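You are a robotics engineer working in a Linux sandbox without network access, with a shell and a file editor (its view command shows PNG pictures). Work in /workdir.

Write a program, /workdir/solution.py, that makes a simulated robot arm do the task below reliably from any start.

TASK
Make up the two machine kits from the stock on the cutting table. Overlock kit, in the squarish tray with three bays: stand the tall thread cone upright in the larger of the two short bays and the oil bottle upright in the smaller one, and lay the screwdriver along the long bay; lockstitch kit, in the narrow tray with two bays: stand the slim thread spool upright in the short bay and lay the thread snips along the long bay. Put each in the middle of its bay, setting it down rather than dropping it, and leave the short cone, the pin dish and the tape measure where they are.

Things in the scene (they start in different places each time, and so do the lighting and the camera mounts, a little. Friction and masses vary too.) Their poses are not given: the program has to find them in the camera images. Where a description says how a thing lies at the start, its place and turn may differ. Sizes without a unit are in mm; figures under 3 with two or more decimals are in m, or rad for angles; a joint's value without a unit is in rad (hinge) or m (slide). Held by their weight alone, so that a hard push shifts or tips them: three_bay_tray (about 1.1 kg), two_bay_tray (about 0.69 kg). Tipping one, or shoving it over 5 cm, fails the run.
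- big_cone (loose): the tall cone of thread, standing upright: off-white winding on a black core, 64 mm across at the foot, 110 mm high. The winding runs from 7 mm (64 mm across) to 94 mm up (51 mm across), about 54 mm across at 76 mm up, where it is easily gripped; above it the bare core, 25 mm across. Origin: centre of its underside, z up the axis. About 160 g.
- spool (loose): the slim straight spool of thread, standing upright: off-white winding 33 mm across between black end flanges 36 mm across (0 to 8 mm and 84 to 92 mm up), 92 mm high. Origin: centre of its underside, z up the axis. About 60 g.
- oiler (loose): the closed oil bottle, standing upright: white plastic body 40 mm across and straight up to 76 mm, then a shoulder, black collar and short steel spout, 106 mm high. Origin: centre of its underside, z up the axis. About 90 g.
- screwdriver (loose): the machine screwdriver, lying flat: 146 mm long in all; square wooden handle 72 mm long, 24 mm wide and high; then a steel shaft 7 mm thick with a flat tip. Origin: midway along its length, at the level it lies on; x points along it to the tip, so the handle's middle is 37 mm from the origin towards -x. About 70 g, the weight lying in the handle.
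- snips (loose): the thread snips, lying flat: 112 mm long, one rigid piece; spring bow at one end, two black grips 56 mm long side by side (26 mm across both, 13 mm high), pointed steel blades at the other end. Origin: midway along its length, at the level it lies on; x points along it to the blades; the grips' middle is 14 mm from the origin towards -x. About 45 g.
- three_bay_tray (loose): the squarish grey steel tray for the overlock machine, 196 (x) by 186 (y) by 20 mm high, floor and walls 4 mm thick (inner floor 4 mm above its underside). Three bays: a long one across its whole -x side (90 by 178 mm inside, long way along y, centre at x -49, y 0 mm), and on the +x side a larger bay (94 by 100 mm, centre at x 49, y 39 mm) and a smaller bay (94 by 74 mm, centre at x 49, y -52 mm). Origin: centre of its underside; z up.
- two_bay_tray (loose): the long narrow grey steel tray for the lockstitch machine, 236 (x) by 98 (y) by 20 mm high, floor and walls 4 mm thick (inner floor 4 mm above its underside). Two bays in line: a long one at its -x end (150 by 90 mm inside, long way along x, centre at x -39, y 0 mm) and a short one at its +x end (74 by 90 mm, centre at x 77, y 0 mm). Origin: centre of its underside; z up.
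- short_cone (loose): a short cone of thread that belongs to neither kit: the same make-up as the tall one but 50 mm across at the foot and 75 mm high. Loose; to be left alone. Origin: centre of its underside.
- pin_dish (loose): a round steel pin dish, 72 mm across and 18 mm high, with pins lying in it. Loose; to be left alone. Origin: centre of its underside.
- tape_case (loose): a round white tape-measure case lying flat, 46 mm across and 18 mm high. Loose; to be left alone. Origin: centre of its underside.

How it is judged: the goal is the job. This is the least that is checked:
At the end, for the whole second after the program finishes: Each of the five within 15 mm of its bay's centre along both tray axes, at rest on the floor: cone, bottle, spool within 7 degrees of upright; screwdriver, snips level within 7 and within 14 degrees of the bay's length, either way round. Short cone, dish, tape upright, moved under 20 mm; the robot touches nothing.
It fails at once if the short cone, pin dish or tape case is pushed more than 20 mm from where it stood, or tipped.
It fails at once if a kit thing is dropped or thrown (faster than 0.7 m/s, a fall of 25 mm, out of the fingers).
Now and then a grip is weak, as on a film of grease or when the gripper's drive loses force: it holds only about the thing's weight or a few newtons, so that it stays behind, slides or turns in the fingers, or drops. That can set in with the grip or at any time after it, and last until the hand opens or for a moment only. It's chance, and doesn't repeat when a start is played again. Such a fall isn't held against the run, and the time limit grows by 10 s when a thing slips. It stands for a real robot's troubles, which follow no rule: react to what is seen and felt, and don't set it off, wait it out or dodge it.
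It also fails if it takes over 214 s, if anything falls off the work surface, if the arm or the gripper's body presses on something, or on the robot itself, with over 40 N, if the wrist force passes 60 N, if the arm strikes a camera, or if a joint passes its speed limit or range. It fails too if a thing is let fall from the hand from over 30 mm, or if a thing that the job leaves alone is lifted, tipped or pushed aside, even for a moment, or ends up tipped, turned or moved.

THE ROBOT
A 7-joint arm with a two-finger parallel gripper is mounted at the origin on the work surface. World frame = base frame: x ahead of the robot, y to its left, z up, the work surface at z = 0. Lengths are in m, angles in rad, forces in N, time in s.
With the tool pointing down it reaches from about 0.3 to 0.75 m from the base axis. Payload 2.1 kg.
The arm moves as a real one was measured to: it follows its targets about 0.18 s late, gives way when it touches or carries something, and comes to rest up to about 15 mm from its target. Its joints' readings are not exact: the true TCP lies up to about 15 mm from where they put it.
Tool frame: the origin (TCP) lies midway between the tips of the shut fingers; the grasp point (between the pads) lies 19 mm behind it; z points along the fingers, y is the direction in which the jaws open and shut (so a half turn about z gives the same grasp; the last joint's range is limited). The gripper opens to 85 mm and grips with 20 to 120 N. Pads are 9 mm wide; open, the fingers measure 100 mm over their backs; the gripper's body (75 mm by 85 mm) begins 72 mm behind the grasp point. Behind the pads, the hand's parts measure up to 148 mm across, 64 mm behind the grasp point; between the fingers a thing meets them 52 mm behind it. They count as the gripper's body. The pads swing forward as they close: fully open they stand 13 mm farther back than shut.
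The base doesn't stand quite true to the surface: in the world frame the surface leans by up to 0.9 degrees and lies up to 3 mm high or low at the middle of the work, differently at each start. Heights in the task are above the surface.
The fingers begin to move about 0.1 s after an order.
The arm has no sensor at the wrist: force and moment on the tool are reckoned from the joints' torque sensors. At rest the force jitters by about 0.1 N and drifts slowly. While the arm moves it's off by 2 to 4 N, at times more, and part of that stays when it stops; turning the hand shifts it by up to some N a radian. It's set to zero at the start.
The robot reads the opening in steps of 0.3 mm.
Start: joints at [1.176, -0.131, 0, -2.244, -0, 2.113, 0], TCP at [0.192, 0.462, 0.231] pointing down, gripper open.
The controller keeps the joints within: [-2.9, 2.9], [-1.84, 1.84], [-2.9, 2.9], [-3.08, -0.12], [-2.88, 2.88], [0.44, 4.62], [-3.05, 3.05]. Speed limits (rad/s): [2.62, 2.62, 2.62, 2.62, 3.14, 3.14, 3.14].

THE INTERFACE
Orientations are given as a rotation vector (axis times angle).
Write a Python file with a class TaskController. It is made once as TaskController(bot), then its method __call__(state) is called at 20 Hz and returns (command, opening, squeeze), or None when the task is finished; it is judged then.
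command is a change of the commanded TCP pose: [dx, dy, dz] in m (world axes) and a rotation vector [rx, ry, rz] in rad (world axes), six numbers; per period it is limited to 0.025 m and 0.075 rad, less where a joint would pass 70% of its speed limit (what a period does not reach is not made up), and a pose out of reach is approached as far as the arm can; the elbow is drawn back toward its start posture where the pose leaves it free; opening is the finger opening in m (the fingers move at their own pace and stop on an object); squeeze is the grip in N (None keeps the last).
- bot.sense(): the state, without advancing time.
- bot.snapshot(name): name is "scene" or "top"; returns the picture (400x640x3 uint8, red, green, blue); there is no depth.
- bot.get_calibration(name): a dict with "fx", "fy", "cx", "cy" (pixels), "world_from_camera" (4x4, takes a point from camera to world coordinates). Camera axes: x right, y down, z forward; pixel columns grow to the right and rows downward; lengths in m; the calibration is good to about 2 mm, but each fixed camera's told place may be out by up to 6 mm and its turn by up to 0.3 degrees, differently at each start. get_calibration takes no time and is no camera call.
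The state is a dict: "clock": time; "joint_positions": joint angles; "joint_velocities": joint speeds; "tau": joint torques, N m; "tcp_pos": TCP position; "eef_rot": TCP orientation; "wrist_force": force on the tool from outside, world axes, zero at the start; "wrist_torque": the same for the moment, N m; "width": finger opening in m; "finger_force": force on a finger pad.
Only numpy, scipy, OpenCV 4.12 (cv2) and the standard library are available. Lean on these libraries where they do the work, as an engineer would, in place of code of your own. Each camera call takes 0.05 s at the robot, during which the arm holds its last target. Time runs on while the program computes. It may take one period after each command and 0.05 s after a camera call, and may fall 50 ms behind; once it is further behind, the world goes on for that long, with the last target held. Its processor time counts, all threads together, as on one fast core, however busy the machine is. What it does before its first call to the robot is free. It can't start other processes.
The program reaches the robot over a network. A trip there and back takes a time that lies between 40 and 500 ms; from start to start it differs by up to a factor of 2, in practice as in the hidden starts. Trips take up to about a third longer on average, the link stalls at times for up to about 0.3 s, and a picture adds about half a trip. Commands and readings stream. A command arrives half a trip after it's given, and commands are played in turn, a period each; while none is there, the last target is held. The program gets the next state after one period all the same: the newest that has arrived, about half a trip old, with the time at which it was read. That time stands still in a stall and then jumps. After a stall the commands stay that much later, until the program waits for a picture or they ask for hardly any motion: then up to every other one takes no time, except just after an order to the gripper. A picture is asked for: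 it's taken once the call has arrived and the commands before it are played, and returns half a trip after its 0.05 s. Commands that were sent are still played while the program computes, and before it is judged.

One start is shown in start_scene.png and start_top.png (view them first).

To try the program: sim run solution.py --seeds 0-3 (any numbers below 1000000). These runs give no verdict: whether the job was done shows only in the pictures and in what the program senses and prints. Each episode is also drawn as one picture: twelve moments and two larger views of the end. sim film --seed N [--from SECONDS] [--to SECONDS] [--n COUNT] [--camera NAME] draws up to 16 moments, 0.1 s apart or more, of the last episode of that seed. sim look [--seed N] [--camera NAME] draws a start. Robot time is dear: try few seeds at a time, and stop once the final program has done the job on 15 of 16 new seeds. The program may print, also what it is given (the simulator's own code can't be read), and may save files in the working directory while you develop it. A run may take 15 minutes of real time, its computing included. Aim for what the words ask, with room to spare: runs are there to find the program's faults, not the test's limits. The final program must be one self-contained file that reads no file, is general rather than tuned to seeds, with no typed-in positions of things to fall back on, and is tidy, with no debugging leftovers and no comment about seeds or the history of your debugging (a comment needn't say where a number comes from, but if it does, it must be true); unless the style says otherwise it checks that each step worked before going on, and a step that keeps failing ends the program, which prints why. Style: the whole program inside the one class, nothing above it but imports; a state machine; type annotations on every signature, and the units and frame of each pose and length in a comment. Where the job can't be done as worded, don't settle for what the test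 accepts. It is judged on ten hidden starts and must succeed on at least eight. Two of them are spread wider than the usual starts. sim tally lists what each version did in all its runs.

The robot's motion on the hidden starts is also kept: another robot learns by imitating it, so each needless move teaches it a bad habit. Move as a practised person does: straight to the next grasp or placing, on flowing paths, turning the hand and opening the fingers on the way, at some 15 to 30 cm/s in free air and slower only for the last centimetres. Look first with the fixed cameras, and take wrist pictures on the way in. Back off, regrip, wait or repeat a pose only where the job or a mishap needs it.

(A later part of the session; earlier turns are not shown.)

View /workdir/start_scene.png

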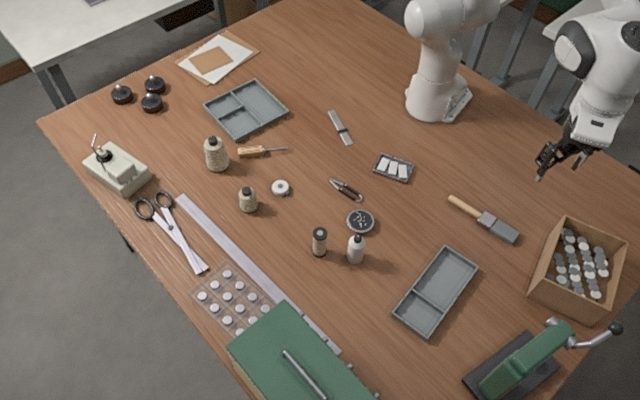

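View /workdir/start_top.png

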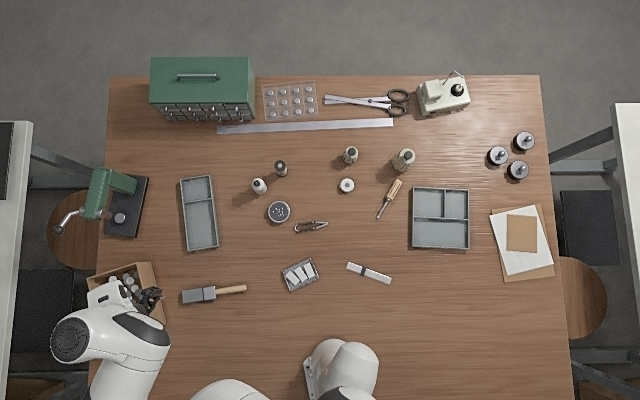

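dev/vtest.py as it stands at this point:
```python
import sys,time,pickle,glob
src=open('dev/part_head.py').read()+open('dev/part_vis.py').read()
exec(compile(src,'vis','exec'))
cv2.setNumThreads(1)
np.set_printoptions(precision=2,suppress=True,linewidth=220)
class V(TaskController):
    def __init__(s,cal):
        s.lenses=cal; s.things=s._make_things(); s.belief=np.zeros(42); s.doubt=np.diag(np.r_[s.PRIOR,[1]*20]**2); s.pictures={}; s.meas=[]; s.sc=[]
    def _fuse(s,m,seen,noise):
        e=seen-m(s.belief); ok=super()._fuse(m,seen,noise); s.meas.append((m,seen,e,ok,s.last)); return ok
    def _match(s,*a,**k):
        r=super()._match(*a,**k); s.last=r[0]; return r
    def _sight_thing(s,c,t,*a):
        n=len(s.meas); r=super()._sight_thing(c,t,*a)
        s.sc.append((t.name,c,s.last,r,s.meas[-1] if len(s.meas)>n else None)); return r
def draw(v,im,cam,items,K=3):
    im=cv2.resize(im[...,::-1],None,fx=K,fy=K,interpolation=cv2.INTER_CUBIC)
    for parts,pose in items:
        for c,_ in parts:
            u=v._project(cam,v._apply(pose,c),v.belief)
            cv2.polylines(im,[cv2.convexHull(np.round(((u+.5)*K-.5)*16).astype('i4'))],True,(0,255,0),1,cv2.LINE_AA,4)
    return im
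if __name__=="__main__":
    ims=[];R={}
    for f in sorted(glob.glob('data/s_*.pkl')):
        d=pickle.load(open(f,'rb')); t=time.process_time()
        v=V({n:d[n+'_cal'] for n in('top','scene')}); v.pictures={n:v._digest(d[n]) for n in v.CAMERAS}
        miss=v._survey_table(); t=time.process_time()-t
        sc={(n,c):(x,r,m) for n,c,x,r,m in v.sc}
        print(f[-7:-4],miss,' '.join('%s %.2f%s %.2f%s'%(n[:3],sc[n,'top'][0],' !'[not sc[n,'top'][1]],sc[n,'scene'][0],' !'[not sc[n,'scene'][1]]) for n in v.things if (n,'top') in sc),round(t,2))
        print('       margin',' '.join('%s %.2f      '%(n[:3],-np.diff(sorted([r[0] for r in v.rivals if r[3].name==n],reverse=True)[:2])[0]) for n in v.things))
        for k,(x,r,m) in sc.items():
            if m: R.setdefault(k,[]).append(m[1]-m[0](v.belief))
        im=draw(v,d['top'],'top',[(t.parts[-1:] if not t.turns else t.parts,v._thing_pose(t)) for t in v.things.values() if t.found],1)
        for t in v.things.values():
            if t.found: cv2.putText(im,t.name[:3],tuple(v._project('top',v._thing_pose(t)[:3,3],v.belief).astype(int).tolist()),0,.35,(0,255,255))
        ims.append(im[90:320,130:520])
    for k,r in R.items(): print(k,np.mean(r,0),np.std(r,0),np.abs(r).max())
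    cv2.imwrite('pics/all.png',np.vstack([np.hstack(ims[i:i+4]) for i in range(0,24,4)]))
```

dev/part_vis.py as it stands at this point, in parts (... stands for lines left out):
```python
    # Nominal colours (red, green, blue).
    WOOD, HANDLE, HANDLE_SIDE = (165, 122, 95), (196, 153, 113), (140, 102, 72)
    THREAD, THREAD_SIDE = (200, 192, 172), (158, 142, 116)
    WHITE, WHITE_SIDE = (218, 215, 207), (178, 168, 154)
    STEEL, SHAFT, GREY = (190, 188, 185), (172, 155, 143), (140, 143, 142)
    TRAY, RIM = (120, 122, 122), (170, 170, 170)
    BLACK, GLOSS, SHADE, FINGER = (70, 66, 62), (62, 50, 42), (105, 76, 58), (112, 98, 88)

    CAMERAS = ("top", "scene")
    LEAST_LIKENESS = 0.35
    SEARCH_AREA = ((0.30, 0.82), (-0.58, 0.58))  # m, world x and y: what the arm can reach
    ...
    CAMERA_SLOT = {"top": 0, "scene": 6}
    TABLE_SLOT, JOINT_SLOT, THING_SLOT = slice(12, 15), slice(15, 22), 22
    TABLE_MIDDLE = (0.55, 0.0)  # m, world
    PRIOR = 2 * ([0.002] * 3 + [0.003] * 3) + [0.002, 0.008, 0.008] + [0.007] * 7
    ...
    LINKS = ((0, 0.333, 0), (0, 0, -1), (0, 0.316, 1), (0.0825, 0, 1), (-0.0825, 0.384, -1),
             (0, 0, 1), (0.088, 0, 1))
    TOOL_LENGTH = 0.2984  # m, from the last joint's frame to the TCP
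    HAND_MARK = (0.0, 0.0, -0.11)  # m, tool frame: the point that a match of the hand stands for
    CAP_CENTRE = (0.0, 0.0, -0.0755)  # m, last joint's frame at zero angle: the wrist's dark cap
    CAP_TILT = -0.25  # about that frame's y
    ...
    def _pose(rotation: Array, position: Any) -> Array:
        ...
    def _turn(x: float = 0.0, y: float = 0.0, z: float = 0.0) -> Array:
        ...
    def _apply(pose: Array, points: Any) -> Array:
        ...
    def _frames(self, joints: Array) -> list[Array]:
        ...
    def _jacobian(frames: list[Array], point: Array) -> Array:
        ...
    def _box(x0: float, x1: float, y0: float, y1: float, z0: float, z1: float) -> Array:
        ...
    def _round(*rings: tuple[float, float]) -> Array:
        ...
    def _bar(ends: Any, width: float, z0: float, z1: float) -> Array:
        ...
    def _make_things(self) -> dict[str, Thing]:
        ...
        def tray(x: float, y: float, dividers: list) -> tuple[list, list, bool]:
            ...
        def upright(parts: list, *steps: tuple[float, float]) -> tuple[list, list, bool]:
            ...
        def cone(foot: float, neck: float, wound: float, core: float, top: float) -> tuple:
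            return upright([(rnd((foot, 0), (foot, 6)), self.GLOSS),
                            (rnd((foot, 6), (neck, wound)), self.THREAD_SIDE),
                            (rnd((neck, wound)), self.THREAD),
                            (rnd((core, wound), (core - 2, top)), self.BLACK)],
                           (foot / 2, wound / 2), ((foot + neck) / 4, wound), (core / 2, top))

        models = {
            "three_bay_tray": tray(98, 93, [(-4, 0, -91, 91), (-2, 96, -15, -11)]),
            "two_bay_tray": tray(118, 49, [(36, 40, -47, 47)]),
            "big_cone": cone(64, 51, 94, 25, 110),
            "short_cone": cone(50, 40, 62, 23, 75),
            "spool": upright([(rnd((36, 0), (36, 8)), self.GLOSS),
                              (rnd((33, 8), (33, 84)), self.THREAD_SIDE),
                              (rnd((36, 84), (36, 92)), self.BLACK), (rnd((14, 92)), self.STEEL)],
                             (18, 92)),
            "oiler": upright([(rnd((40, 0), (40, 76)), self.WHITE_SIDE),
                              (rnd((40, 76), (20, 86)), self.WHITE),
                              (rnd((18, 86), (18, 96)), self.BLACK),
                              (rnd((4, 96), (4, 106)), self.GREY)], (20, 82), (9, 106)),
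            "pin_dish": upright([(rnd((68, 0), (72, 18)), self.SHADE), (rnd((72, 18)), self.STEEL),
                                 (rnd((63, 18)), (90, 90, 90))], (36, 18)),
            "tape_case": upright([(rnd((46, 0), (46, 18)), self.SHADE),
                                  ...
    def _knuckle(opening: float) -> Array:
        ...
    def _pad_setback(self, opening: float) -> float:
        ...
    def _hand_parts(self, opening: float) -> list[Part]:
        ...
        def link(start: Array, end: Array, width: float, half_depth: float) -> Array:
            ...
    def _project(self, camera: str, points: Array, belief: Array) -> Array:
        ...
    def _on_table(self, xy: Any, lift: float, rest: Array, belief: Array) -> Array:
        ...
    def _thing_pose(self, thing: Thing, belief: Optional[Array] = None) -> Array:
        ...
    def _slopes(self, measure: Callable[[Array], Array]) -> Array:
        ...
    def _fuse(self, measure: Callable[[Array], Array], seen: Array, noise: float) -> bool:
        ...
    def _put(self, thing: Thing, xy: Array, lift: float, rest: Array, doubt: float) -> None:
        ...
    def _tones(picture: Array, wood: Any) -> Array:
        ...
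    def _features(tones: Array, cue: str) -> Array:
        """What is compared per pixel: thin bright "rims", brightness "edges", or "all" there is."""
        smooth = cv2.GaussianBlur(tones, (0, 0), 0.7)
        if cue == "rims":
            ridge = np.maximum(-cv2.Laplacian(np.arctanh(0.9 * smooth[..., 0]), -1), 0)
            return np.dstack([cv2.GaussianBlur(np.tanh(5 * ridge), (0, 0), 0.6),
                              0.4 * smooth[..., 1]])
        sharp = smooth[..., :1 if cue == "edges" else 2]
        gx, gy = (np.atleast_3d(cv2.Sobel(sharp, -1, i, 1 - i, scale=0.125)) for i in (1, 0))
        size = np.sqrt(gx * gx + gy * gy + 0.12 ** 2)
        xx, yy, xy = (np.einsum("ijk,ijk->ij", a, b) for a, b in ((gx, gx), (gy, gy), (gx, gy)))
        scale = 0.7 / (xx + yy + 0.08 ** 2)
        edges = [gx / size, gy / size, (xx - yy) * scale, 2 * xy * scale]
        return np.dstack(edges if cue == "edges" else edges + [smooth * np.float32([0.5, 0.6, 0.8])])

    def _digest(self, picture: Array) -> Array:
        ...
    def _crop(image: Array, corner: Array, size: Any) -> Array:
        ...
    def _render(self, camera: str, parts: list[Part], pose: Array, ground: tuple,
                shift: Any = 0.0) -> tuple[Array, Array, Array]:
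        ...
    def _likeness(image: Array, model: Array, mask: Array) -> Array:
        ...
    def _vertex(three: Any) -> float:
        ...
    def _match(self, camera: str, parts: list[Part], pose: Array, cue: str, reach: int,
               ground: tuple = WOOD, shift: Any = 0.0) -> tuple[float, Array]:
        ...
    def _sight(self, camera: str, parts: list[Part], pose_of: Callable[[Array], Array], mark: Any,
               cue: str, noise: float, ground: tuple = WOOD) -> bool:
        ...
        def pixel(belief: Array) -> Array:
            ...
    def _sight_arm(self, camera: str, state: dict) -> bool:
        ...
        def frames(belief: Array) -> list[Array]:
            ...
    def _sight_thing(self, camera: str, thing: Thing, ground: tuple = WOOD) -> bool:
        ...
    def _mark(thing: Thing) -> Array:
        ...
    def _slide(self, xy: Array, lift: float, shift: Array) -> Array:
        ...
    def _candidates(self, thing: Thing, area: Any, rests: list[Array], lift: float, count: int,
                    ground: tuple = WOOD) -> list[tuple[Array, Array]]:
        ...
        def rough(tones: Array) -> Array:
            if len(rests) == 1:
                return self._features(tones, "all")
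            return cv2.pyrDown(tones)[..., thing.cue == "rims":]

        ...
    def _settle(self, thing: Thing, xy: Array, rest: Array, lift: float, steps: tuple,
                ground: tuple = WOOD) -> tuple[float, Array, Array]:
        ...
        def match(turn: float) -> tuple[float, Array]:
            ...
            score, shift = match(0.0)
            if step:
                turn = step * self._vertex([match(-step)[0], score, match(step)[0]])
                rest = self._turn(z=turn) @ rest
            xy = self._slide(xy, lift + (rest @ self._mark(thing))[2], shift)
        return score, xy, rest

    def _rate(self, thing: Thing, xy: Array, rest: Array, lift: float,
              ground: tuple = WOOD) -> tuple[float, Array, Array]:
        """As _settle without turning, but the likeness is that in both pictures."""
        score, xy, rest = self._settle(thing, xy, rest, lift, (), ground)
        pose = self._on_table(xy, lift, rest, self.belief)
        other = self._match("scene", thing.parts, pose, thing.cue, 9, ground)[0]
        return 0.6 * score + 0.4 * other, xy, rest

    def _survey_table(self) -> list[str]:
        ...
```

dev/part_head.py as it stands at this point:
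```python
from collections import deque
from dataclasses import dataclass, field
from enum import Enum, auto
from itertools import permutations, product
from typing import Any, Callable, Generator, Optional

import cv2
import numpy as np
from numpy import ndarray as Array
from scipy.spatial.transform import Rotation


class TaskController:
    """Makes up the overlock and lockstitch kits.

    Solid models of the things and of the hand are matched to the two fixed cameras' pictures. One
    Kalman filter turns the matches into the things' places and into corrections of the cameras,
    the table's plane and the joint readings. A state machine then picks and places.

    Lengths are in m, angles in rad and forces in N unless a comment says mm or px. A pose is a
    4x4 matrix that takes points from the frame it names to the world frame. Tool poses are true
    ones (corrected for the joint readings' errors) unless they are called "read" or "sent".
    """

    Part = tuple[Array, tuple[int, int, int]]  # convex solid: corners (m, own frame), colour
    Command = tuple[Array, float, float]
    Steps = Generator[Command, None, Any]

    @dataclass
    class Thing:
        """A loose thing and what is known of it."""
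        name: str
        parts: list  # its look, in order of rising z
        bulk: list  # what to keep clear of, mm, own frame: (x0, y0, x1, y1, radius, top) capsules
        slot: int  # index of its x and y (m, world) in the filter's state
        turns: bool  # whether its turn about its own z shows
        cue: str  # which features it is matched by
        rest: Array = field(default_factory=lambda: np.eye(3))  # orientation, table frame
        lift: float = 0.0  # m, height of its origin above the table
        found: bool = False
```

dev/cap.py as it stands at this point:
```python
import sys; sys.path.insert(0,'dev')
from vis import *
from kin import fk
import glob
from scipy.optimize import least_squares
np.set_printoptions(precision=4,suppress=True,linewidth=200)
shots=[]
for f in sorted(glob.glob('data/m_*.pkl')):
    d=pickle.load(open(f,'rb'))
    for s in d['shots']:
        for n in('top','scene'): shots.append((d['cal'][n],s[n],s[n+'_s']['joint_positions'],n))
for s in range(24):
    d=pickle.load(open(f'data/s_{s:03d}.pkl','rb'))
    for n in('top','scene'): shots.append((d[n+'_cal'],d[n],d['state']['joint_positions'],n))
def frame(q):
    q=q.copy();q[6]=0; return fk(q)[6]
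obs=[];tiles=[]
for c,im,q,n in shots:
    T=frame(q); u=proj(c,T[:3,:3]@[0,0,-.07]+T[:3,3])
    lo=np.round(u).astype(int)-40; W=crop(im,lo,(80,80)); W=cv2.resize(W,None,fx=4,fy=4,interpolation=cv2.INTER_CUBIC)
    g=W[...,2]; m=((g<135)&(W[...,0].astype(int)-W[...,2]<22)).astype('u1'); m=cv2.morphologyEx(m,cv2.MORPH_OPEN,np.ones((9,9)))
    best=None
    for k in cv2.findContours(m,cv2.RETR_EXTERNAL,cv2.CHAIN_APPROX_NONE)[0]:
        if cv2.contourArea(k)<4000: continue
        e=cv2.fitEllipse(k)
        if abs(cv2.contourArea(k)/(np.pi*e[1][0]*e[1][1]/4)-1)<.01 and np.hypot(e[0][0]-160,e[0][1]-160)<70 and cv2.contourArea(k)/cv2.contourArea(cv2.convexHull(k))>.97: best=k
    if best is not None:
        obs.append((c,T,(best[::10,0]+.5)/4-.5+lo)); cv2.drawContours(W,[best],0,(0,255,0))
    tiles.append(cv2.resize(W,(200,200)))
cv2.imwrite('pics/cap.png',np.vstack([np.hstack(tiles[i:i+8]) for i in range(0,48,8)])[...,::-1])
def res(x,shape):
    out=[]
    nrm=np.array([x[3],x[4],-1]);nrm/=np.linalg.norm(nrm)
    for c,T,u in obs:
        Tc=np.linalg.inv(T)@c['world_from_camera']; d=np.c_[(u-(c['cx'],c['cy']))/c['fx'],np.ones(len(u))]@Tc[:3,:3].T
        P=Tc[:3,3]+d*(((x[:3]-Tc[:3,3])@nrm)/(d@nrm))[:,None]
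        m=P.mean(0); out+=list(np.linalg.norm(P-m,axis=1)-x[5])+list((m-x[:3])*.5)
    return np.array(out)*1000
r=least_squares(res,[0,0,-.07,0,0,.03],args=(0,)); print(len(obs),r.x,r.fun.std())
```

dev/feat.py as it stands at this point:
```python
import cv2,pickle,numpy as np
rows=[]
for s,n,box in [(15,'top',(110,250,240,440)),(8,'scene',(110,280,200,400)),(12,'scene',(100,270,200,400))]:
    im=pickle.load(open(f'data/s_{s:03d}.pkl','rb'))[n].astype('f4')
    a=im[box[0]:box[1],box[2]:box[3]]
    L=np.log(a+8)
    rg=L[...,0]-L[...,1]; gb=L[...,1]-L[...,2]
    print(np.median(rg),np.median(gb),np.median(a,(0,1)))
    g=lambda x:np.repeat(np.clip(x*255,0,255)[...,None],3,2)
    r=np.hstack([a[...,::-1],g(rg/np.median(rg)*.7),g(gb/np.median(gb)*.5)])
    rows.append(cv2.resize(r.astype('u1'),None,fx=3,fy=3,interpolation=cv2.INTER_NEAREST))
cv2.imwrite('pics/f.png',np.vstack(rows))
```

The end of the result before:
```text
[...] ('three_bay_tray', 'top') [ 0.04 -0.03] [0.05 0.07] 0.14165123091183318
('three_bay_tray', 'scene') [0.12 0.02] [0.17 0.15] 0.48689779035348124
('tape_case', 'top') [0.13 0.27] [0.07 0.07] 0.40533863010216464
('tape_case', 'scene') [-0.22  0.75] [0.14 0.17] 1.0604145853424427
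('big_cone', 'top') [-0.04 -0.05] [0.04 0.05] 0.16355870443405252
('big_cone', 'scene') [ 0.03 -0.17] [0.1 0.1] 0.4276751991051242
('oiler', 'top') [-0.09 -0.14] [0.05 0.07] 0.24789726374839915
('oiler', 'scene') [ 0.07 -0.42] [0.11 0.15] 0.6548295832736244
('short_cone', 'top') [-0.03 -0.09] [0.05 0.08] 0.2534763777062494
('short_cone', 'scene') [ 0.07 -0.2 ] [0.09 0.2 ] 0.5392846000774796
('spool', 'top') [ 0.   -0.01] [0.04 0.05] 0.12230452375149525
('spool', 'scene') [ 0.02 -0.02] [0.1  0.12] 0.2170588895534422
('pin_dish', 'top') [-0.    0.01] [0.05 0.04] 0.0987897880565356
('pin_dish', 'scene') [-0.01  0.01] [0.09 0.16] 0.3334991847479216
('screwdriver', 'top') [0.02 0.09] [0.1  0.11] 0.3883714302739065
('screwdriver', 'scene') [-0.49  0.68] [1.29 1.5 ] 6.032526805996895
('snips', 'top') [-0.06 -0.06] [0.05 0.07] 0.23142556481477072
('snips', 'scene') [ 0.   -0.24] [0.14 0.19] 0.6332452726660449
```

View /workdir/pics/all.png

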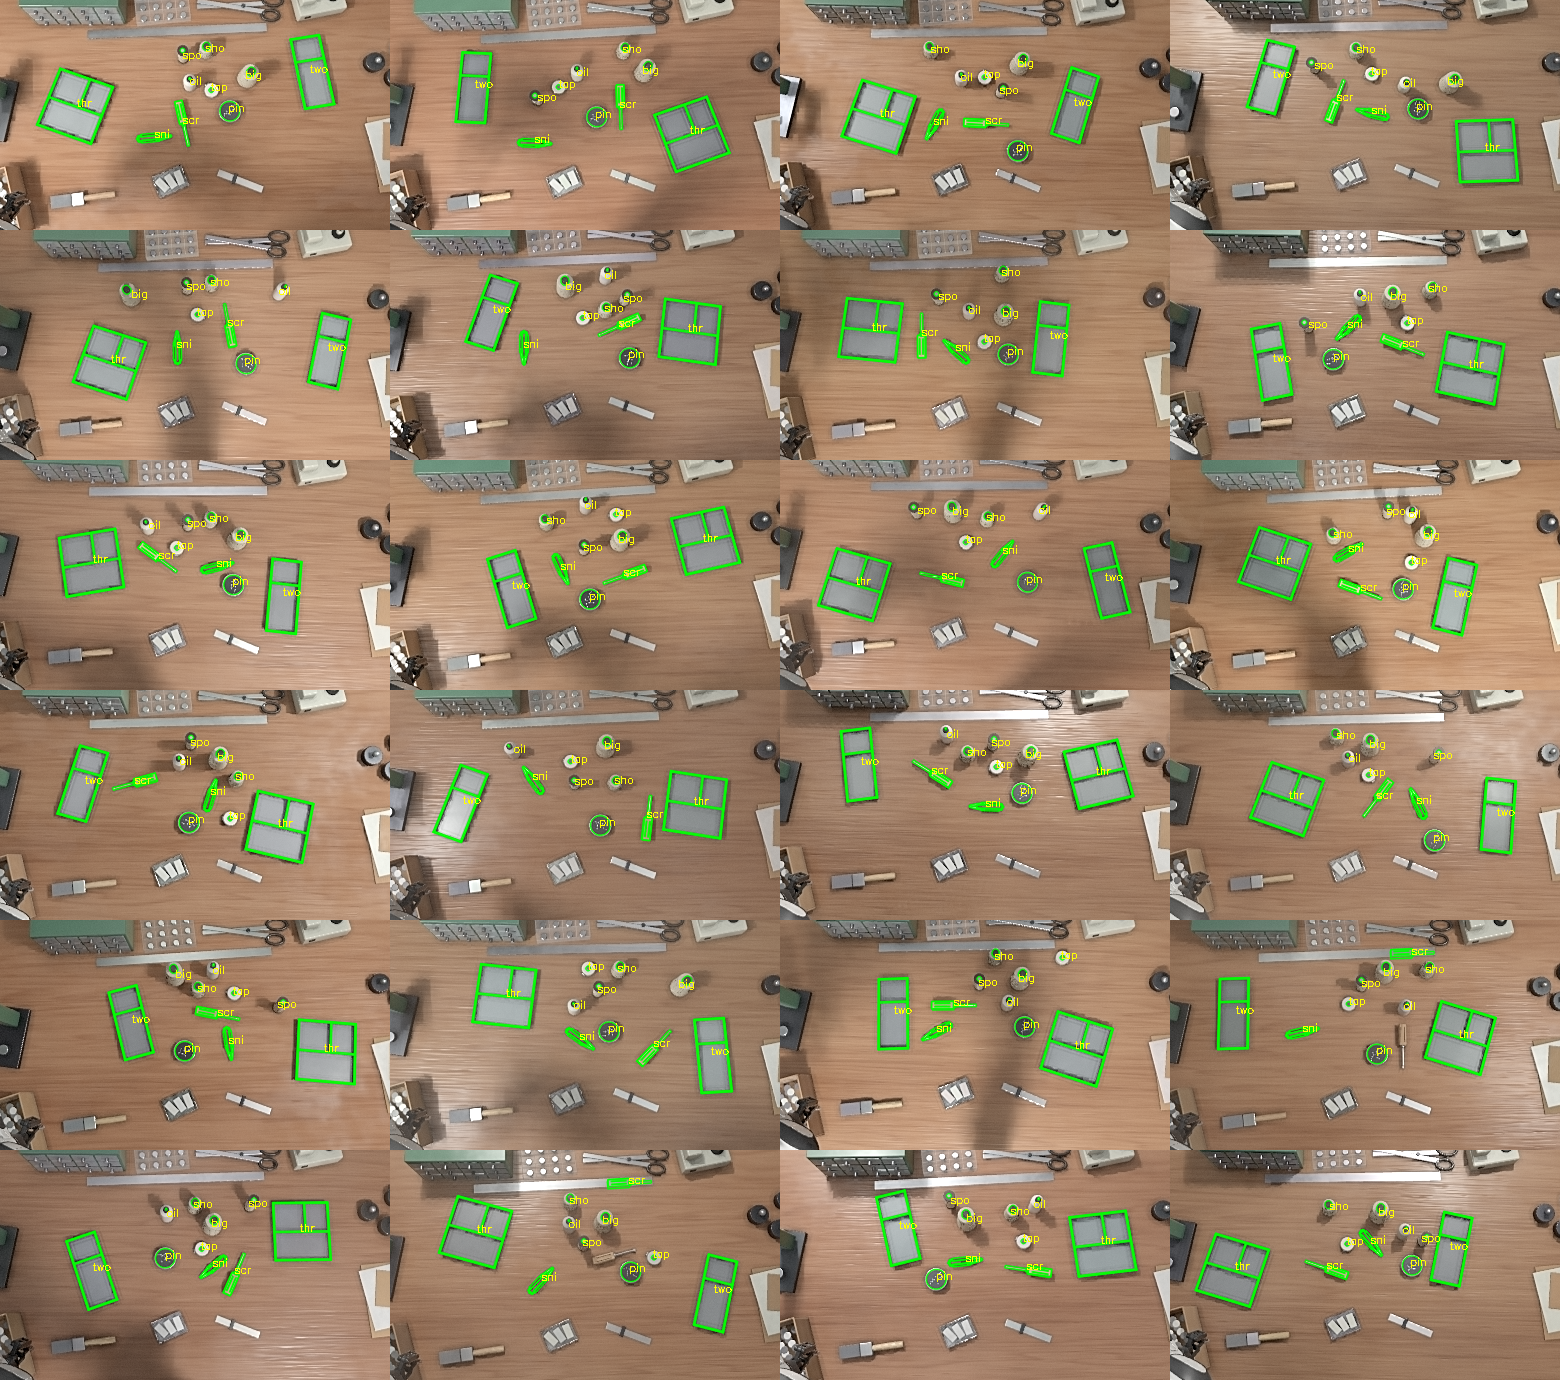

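```bash
cd /workdir; cat > dev/t4.py <<'E'
import sys; sys.path.insert(0,'dev')
from vtest import *
D=[]
for s in range(24):
    d=pickle.load(open(f'data/s_{s:03d}.pkl','rb'))
    v=V({n:d[n+'_cal'] for n in('top','scene')}); v.pictures={n:v._digest(d[n]) for n in v.CAMERAS}; v._survey_table()
    gt={n:v._project('top',v._thing_pose(v.things[n])[:3,3],v.belief) for n in('screwdriver','snips')}
    if s==19: gt['screwdriver']=np.array([1402-1170+130,1047-920+90.])
    if s==21: gt['screwdriver']=np.array([614-390+130,1256-1150+90.])
    D.append((v,gt))
def hp(t,w): 
    x=cv2.pyrDown(t); return (x-cv2.GaussianBlur(x,(0,0),2)*np.float32([1,0,0]))*np.float32(w)
variants={'base':lambda v,t:cv2.pyrDown(t),'y2':lambda v,t:cv2.pyrDown(t)*np.float32([1,1,2]),'y2l.5':lambda v,t:cv2.pyrDown(t)*np.float32([.5,1,2]),
 'hp':lambda v,t:hp(t,[1,1,1]),'hp2':lambda v,t:hp(t,[1.5,1,1.5]),'feat':lambda v,t:np.dstack([cv2.pyrDown(c) for c in cv2.split(v._features(t,'all'))])[...,4:]*np.float32([1,1,1,2,2.5]),
 'edge':lambda v,t:np.dstack([cv2.pyrDown(c) for c in cv2.split(v._features(t,'all'))])}
for name in('screwdriver','snips'):
  for k,f in variants.items():
    out=[];t0=time.process_time()
    for v,gt in D:
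        t=v.things[name]; area=v.SEARCH_AREA
        c=v._project("top", np.array(list(product(*area,[0]))), v.belief); start=c.min(0).astype(int)//2*2; mid=np.mean(area,1); org=v._project('top',np.r_[mid,0],v.belief).round(); size=(c.max(0).astype(int)-start)//2
        sc=[];F=f(v,v.pictures['top'])
        for y in np.arange(24)*np.pi/12:
            to,m,co=v._render('top',t.parts,v._pose(v._turn(z=y),(*mid,0)),v.WOOD); m=m[::2,::2]
            o=((start+co-org)//2).astype(int); W=F[o[1]:o[1]+size[1]+m.shape[0]-1,o[0]:o[0]+size[0]+m.shape[1]-1]
            sc.append(v._likeness(W,f(v,to),m))
        b=np.max(sc,0); i,j=((gt[name]-start)/2).round().astype(int); tv=b[j-2:j+3,i-2:i+3].max(); cv2.circle(b,(int(i),int(j)),7,-1,-1)
        out.append(tv-b.max())
    print(name,k,np.sort(out)[:8],np.mean(out),(time.process_time()-t0)/24)
E
python3 dev/t4.py
```

```text
screwdriver base [-0.06 -0.06 -0.05 -0.03 -0.03 -0.02 -0.    0.  ] 0.020415302 0.017679068291666766
screwdriver y2 [-0.32 -0.31 -0.23 -0.23 -0.17 -0.09 -0.09 -0.08] -0.06403583 0.01801995699999992
screwdriver y2l.5 [-0.38 -0.36 -0.25 -0.19 -0.17 -0.12 -0.09 -0.08] -0.05627812 0.01820124195833328
screwdriver hp [-0.04 -0.03  0.01  0.04  0.04  0.04  0.06  0.07] 0.07179216 0.019257472791666636
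screwdriver hp2 [-0.19 -0.19 -0.1  -0.07 -0.04 -0.04 -0.01  0.  ] -0.0025235973 0.019433006458333384
screwdriver feat [-0.08 -0.06  0.    0.01  0.06  0.06  0.08  0.08] 0.08500931 0.044366282374999955
screwdriver edge [-0.16 -0.12 -0.08 -0.06 -0.06 -0.05 -0.05 -0.04] -0.002205101 0.057113535333333264
snips base [-0.    0.02  0.04  0.04  0.05  0.06  0.06  0.06] 0.09828192 0.017838681583333276
snips y2 [-0.    0.02  0.04  0.04  0.05  0.06  0.06  0.06] 0.10072702 0.018318080250000108
snips y2l.5 [0.08 0.08 0.09 0.09 0.09 0.09 0.09 0.11] 0.13668112 0.01804001624999992
snips hp [0.04 0.07 0.07 0.09 0.1  0.1  0.1  0.1 ] 0.13810943 0.019688534208333348
snips hp2 [-0.01  0.04  0.05  0.05  0.05  0.06  0.07  0.08] 0.11691179 0.01939297270833329
snips feat [0.13 0.14 0.15 0.15 0.16 0.17 0.17 0.17] 0.18526149 0.04302992391666679
snips edge [0.1  0.14 0.17 0.17 0.17 0.18 0.19 0.19] 0.21784729 0.056004605041666565
```

```bash
cd /workdir; python3 - <<'E'
s=open('dev/part_vis.py').read()
s=s.replace("""            return cv2.pyrDown(tones)[..., thing.cue == "rims":]
""","""            half = cv2.pyrDown(tones)
            half[..., 0] -= cv2.GaussianBlur(half[..., 0], (0, 0), 2)
            return half
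""")
i=s.index("    def _rate(")
s=s[:i]+'''    def _rate(self, thing: Thing, xy: Array, rest: Array, lift: float, reach: int,
              ground: tuple = WOOD) -> tuple[float, Array, Array]:
        """As _settle without turning, but the likeness is that in both pictures."""
        score, xy, rest = self._settle(thing, xy, rest, lift, (), ground)
        pose = self._on_table(xy, lift, rest, self.belief)
        other = self._match("scene", thing.parts, pose, thing.cue, reach, ground)[0]
        return 0.6 * score + 0.4 * other, xy, rest

    def _guesses(self, thing: Thing) -> list[tuple[float, Array, Array]]:
        """Rated places and orientations of a thing that rests on the table as it should."""
        is_tray = thing.cue == "rims"
        yaws = np.arange(12 if is_tray else 24) * np.pi / 12 if thing.turns else [0.0]
        count = 2 if is_tray else 9 if thing.turns else 5
        guesses = []
        for xy, rest in self._candidates(thing, self.SEARCH_AREA,
                                         [self._turn(z=yaw) for yaw in yaws], 0.0, count):
            if thing.turns:
                _, xy, rest = self._settle(thing, xy, rest, 0.0, (0.08, 0.03)[:1 + is_tray])
            for turn in np.arange(4) * np.pi / 2 if is_tray else [0.0]:
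                guesses.append(self._rate(thing, xy, self._turn(z=turn) @ rest, 0.0,
                                          10 if is_tray else 4))
        return guesses

    def _survey_table(self) -> list[str]:
        """Finds every thing in the two pictures; returns the names of those it can't find.

        The trays come first: they bring the two cameras into agreement. Within each group the
        things are shared out among the places so that their likenesses add up to the most.
        """
        self.rivals = []
        for cue, turns in (("rims", True), ("all", False), ("all", True)):
            group = [t for t in self.things.values() if (t.cue, t.turns) == (cue, turns)]
            guesses = [(*guess, row) for row, t in enumerate(group) for guess in self._guesses(t)]
            self.rivals += [(*g[:3], group[g[3]]) for g in guesses]
            places = fclusterdata([guess[1] for guess in guesses], 0.025, "distance")
            scores, best = np.zeros((len(group), len(guesses) + 1)), {}
            for (score, xy, rest, row), place in zip(guesses, places):
                if score > max(scores[row, place], self.LEAST_LIKENESS):
                    scores[row, place], best[row, place] = score, (xy, rest)
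            for row, place in zip(*linear_sum_assignment(scores, maximize=True)):
                if (row, place) in best:
                    self._adopt(group[row], *best[row, place], 0.0)
        return [name for name, thing in self.things.items() if not thing.found]

    def _adopt(self, thing: Thing, xy: Array, rest: Array, lift: float,
               ground: tuple = WOOD) -> None:
        """Takes a guess at a thing for true, and refines it from both pictures."""
        if thing.turns or rest[2, 2] < 0.5:
            _, xy, rest = self._settle(thing, xy, rest, lift, (0.03, 0.015), ground)
        self._put(thing, xy, lift, rest, 0.02)
        for camera in self.CAMERAS:
            self._sight_thing(camera, thing, ground)
'''
s=s.replace("(rnd((46, 0), (46, 18)), self.SHADE)","(rnd((46, 0), (46, 18)), self.THREAD_SIDE)")
s=s.replace("(20, 86)), self.WHITE","(20, 88)), self.WHITE").replace("rnd((18, 86), (18, 96))","rnd((18, 88), (18, 98))").replace("rnd((4, 96)","rnd((4, 98)")
s=s.replace("np.float32([0.5, 0.6, 0.8])","np.float32(WW)").replace("(196, 153, 113)","(196, 153, 116)")
open('dev/part_vis.py','w').write(s)
s=open('dev/part_head.py').read()
s=s.replace("from scipy.spatial","from scipy.cluster.hierarchy import fclusterdata\nfrom scipy.optimize import linear_sum_assignment\nfrom scipy.spatial")
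open('dev/part_head.py','w').write(s)
E
cat > dev/t5.py <<'E'
import sys; sys.path.insert(0,'dev')
import vtest
from vtest import *
for W in([.5,.6,.8],[.5,1,.8],[.3,1,.6],[.3,1.4,.8]):
    vtest.WW=W; M={};S={}; t0=time.process_time();rej=0
    for s in range(24):
        d=pickle.load(open(f'data/s_{s:03d}.pkl','rb'))
        v=V({n:d[n+'_cal'] for n in('top','scene')}); v.pictures={n:v._digest(d[n]) for n in v.CAMERAS}; v._survey_table()
        rej+=sum(not x[3] for x in v.sc)
        for n,t in v.things.items():
            p=v.belief[t.slot:t.slot+2]
            own=[r[0] for r in v.rivals if r[3] is t and np.hypot(*(r[1]-p))<.02 and np.trace(r[2]@t.rest.T)>2.8]; oth=[r[0] for r in v.rivals if r[3] is t and r[0] not in own]
            M.setdefault(n,[]).append(max(own)-max(oth)); S.setdefault(n,[]).append(max(own))
    print(W,rej,(time.process_time()-t0)/24)
    for n in M: print('   ',n,np.sort(M[n])[:4],np.mean(M[n]).round(2),np.sort(S[n])[:3])
E
python3 dev/t5.py
```

```text
[0.5, 0.6, 0.8] 1 1.0254043934166666
    three_bay_tray [0.02 0.03 0.03 0.03] 0.03 [0.85 0.87 0.87]
    two_bay_tray [0.02 0.02 0.02 0.02] 0.02 [0.85 0.87 0.87]
    big_cone [0.25 0.3  0.31 0.31] 0.38 [0.68 0.69 0.72]
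    short_cone [0.01 0.03 0.04 0.04] 0.11 [0.65 0.7  0.71]
    spool [0.2  0.23 0.24 0.28] 0.34 [0.62 0.63 0.69]
    oiler [-0.02  0.07  0.08  0.09] 0.14 [0.65 0.68 0.69]
    pin_dish [0.13 0.15 0.16 0.16] 0.21 [0.7  0.73 0.74]
    tape_case [0.16 0.18 0.18 0.18] 0.21 [0.78 0.79 0.8 ]
    screwdriver [0.09 0.09 0.09 0.1 ] 0.19 [0.5  0.5  0.54]
    snips [0.24 0.28 0.29 0.29] 0.32 [0.6  0.63 0.64]
[0.5, 1, 0.8] 1 1.034345185875
    three_bay_tray [0.02 0.03 0.03 0.03] 0.03 [0.85 0.87 0.87]
    two_bay_tray [0.02 0.02 0.02 0.02] 0.02 [0.85 0.87 0.87]
    big_cone [0.19 0.26 0.26 0.26] 0.31 [0.72 0.72 0.75]
    short_cone [0.   0.03 0.03 0.03] 0.09 [0.68 0.73 0.73]
    spool [0.17 0.21 0.21 0.25] 0.3 [0.65 0.65 0.7 ]
    oiler [-0.02  0.06  0.07  0.07] 0.12 [0.68 0.71 0.72]
    pin_dish [0.13 0.15 0.15 0.17] 0.21 [0.76 0.78 0.78]
    tape_case [0.14 0.16 0.16 0.17] 0.18 [0.8  0.82 0.82]
    screwdriver [0.09 0.1  0.1  0.11] 0.19 [0.51 0.52 0.55]
    snips [0.22 0.27 0.27 0.27] 0.31 [0.61 0.64 0.65]
[0.3, 1, 0.6] 1 1.0437834477083332
    three_bay_tray [0.02 0.03 0.03 0.03] 0.03 [0.85 0.87 0.87]
    two_bay_tray [0.02 0.02 0.02 0.02] 0.02 [0.85 0.87 0.87]
    big_cone [0.19 0.24 0.24 0.25] 0.31 [0.72 0.72 0.76]
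    short_cone [-0.01  0.02  0.02  0.02] 0.09 [0.69 0.73 0.73]
    spool [0.17 0.2  0.21 0.24] 0.29 [0.65 0.66 0.71]
    oiler [-0.02  0.05  0.06  0.06] 0.12 [0.69 0.72 0.72]
    pin_dish [0.13 0.15 0.15 0.17] 0.21 [0.76 0.78 0.78]
    tape_case [0.14 0.15 0.16 0.16] 0.18 [0.81 0.83 0.83]
    screwdriver [0.09 0.09 0.11 0.11] 0.2 [0.5  0.51 0.55]
    snips [0.22 0.25 0.27 0.27] 0.3 [0.6  0.63 0.64]
[0.3, 1.4, 0.8] 1 1.0374735215833333
    three_bay_tray [0.02 0.03 0.03 0.03] 0.03 [0.85 0.87 0.87]
    two_bay_tray [0.02 0.02 0.02 0.02] 0.02 [0.85 0.87 0.87]
    big_cone [0.15 0.21 0.21 0.22] 0.26 [0.76 0.77 0.79]
    short_cone [-0.01  0.02  0.02  0.03] 0.08 [0.72 0.76 0.77]
    spool [0.14 0.15 0.18 0.19] 0.25 [0.68 0.68 0.73]
    oiler [-0.02  0.04  0.05  0.05] 0.1 [0.72 0.75 0.76]
    pin_dish [0.12 0.15 0.15 0.15] 0.18 [0.8  0.82 0.82]
    tape_case [0.12 0.12 0.14 0.14] 0.16 [0.83 0.85 0.85]
    screwdriver [0.09 0.09 0.11 0.13] 0.2 [0.52 0.53 0.56]
    snips [0.2  0.22 0.24 0.25] 0.29 [0.62 0.65 0.65]
```

```bash
cd /workdir; sed -i 's/np.float32(WW)/np.float32([0.5, 0.6, 0.8])/' dev/part_vis.py; cat > dev/t6.py <<'E'
import sys; sys.path.insert(0,'dev')
from vtest import *
tiles=[]
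for f in sorted(glob.glob('data/m_*.pkl')):
    d=pickle.load(open(f,'rb')); v=V(d['cal'])
    for i,s in enumerate(d['shots']):
        v.pictures={n:v._digest(s[n]) for n in v.CAMERAS}
        if i==0: print(v._survey_table()); n0=len(v.meas)
        n=len(v.meas); t=time.process_time(); q=s['top_s']['joint_positions']
        tcp=lambda b:v._frames(q+b[v.JOINT_SLOT])[7][:3,3]; a=tcp(v.belief)
        for c in v.CAMERAS: v._sight_arm(c,s[c+'_s'])
        print(i,[(m[2],m[3],round(m[4],2)) for m in v.meas[n:]],'tcp corr',(tcp(v.belief)-tcp(0*v.belief))*1000,'step',(tcp(v.belief)-a)*1000,round(time.process_time()-t,3))
        T=v._frames(s['scene_s']['joint_positions']+v.belief[v.JOINT_SLOT])[7]
        im=draw(v,s['scene'],'scene',[(v._hand_parts(s['scene_s']['width']),T)],4); u=v._project('scene',v._apply(T,v.HAND_MARK),v.belief)
        tiles.append(v._crop(im,np.round(u*4-200),(400,400)))
    print(v.belief[:22]*1000); print(np.array([m[1]-m[0](v.belief) for m in v.meas[n0:]]).T)
cv2.imwrite('pics/f.png',np.vstack([np.hstack(tiles[i:i+4]) for i in range(0,16,4)]))
E
python3 dev/t6.py
```

View /workdir/pics/f.png

```text
[]
0 [(array([ 2.15, -1.35]), True, 0.43)] tcp corr [-1.99  2.2   2.6 ] step [-1.99  2.2   2.6 ] 0.019
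1 [(array([ 3.26, -0.15]), True, 0.51), (array([-0.69,  6.95]), True, 0.62)] tcp corr [-4.39  3.82 -4.81] step [-4.06  0.21 -7.54] 0.023
2 [(array([-0.26,  0.48]), True, 0.73), (array([-0.21,  2.23]), True, 0.6), (array([ 0.33, -1.07]), True, 0.36)] tcp corr [-5.14  3.4  -5.97] step [-2.41 -1.1  -1.85] 0.025
3 [(array([-0.26,  0.17]), True, 0.71), (array([-0.29,  1.65]), True, 0.6)] tcp corr [-5.5   3.53 -6.66] step [-0.32 -0.04 -0.64] 0.024
4 [(array([-0.28,  0.18]), True, 0.69), (array([-0.13,  1.25]), True, 0.6), (array([-0.03, -1.12]), True, 0.45)] tcp corr [-5.98  2.3  -7.26] step [-0.45 -1.32 -0.59] 0.025
5 [(array([-0.97,  0.25]), True, 0.6)] tcp corr [-4.78  4.37 -8.87] step [-0.03 -0.18 -0.24] 0.019
6 [(array([-0.92,  0.32]), True, 0.65), (array([-0.86,  0.67]), True, 0.44)] tcp corr [-4.04  4.48 -6.42] step [0.62 0.3  0.42] 0.019
7 [(array([-0.5 ,  0.26]), True, 0.61), (array([-0.33, -0.31]), True, 0.36)] tcp corr [-1.9   5.44 -7.18] step [ 0.12 -0.26  0.2 ] 0.019
8 [(array([-0.36,  0.31]), True, 0.7), (array([-0.04,  1.7 ]), True, 0.61), (array([-0.62, -0.57]), True, 0.46)] tcp corr [-4.58  3.16 -6.1 ] step [ 0.06 -0.49  0.06] 0.025
[-1.06  0.53  1.45 -2.47 -0.52  2.78 -1.44 -6.71 -0.62  3.45  0.7  -2.72 -0.07  7.72  7.76 -2.05 12.41  4.19  0.56 12.56 -8.88  0.  ]
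[[ 1.05  0.26 -0.78  0.45 -0.3   0.22  0.26 -0.26  0.14 -0.18  0.25 -0.16 -0.36 -0.33 -0.25 -0.16 -0.28  0.01 -0.51]
 [-0.47 -0.39  0.58 -0.15  1.13 -0.4  -0.09  1.15 -0.03  1.13 -0.95 -0.05  0.18  0.53  0.14 -0.16  0.28  1.58 -0.48]]
[]
0 [(array([ 2.03, -0.19]), True, 0.39)] tcp corr [-1.45  2.1   1.25] step [-1.45  2.1   1.25] 0.019
1 [(array([2.05, 0.96]), True, 0.65), (array([-0.56,  5.27]), True, 0.6)] tcp corr [-4.57  3.57 -5.84] step [-4.54  0.62 -7.01] 0.024
2 [(array([-0.2 ,  0.69]), True, 0.72), (array([0.05, 2.04]), True, 0.65)] tcp corr [-4.69  4.72 -6.43] step [-1.66  0.42 -1.33] 0.023
3 [(array([-0.2 ,  0.48]), True, 0.69), (array([-0.01,  1.28]), True, 0.64), (array([ 0.26, -1.68]), True, 0.36)] tcp corr [-6.51  2.17 -7.78] step [-1.8  -2.72 -1.3 ] 0.026
4 [(array([-0.22,  0.14]), True, 0.68), (array([-0.06,  1.36]), True, 0.64), (array([ 0.31, -1.27]), True, 0.43)] tcp corr [-7.37  0.88 -8.55] step [-0.83 -1.38 -0.77] 0.026
5 [(array([-1.11,  0.14]), True, 0.54)] tcp corr [ -6.53   3.5  -10.18] step [-0.04 -0.02 -0.24] 0.021
6 [(array([-0.65,  0.04]), True, 0.62)] tcp corr [-6.73  3.55 -8.1 ] step [-0.2  -0.1   0.05] 0.017
7 [(array([-0.38, -0.12]), True, 0.56), (array([-1.17, -0.04]), True, 0.4)] tcp corr [-3.67  5.88 -8.84] step [1.26 0.24 0.3 ] 0.019
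8 [(array([-0.07,  0.24]), True, 0.68), (array([-0.46, -0.1 ]), True, 0.4)] tcp corr [-6.18  2.88 -7.58] step [ 0.22 -0.17  0.11] 0.019
[-2.4  -3.43  0.13  4.35 -3.83  3.86  0.17 -2.64 -0.64 -2.3   1.52 -0.86 -2.22  1.28  3.64  0.05 12.84  2.56 -2.71  9.45 -8.43  0.  ]
[[ 0.8   0.12 -0.83  0.39 -0.29  0.15 -0.22  0.09  0.12 -0.15  0.42 -0.29 -0.3  -0.25 -0.44 -0.05 -0.35]
 [-0.08 -0.42  0.35 -0.12  1.23  0.07  1.3  -0.44  0.01  1.36 -1.    0.07  0.08  0.03 -0.01  0.21 -0.08]]
```

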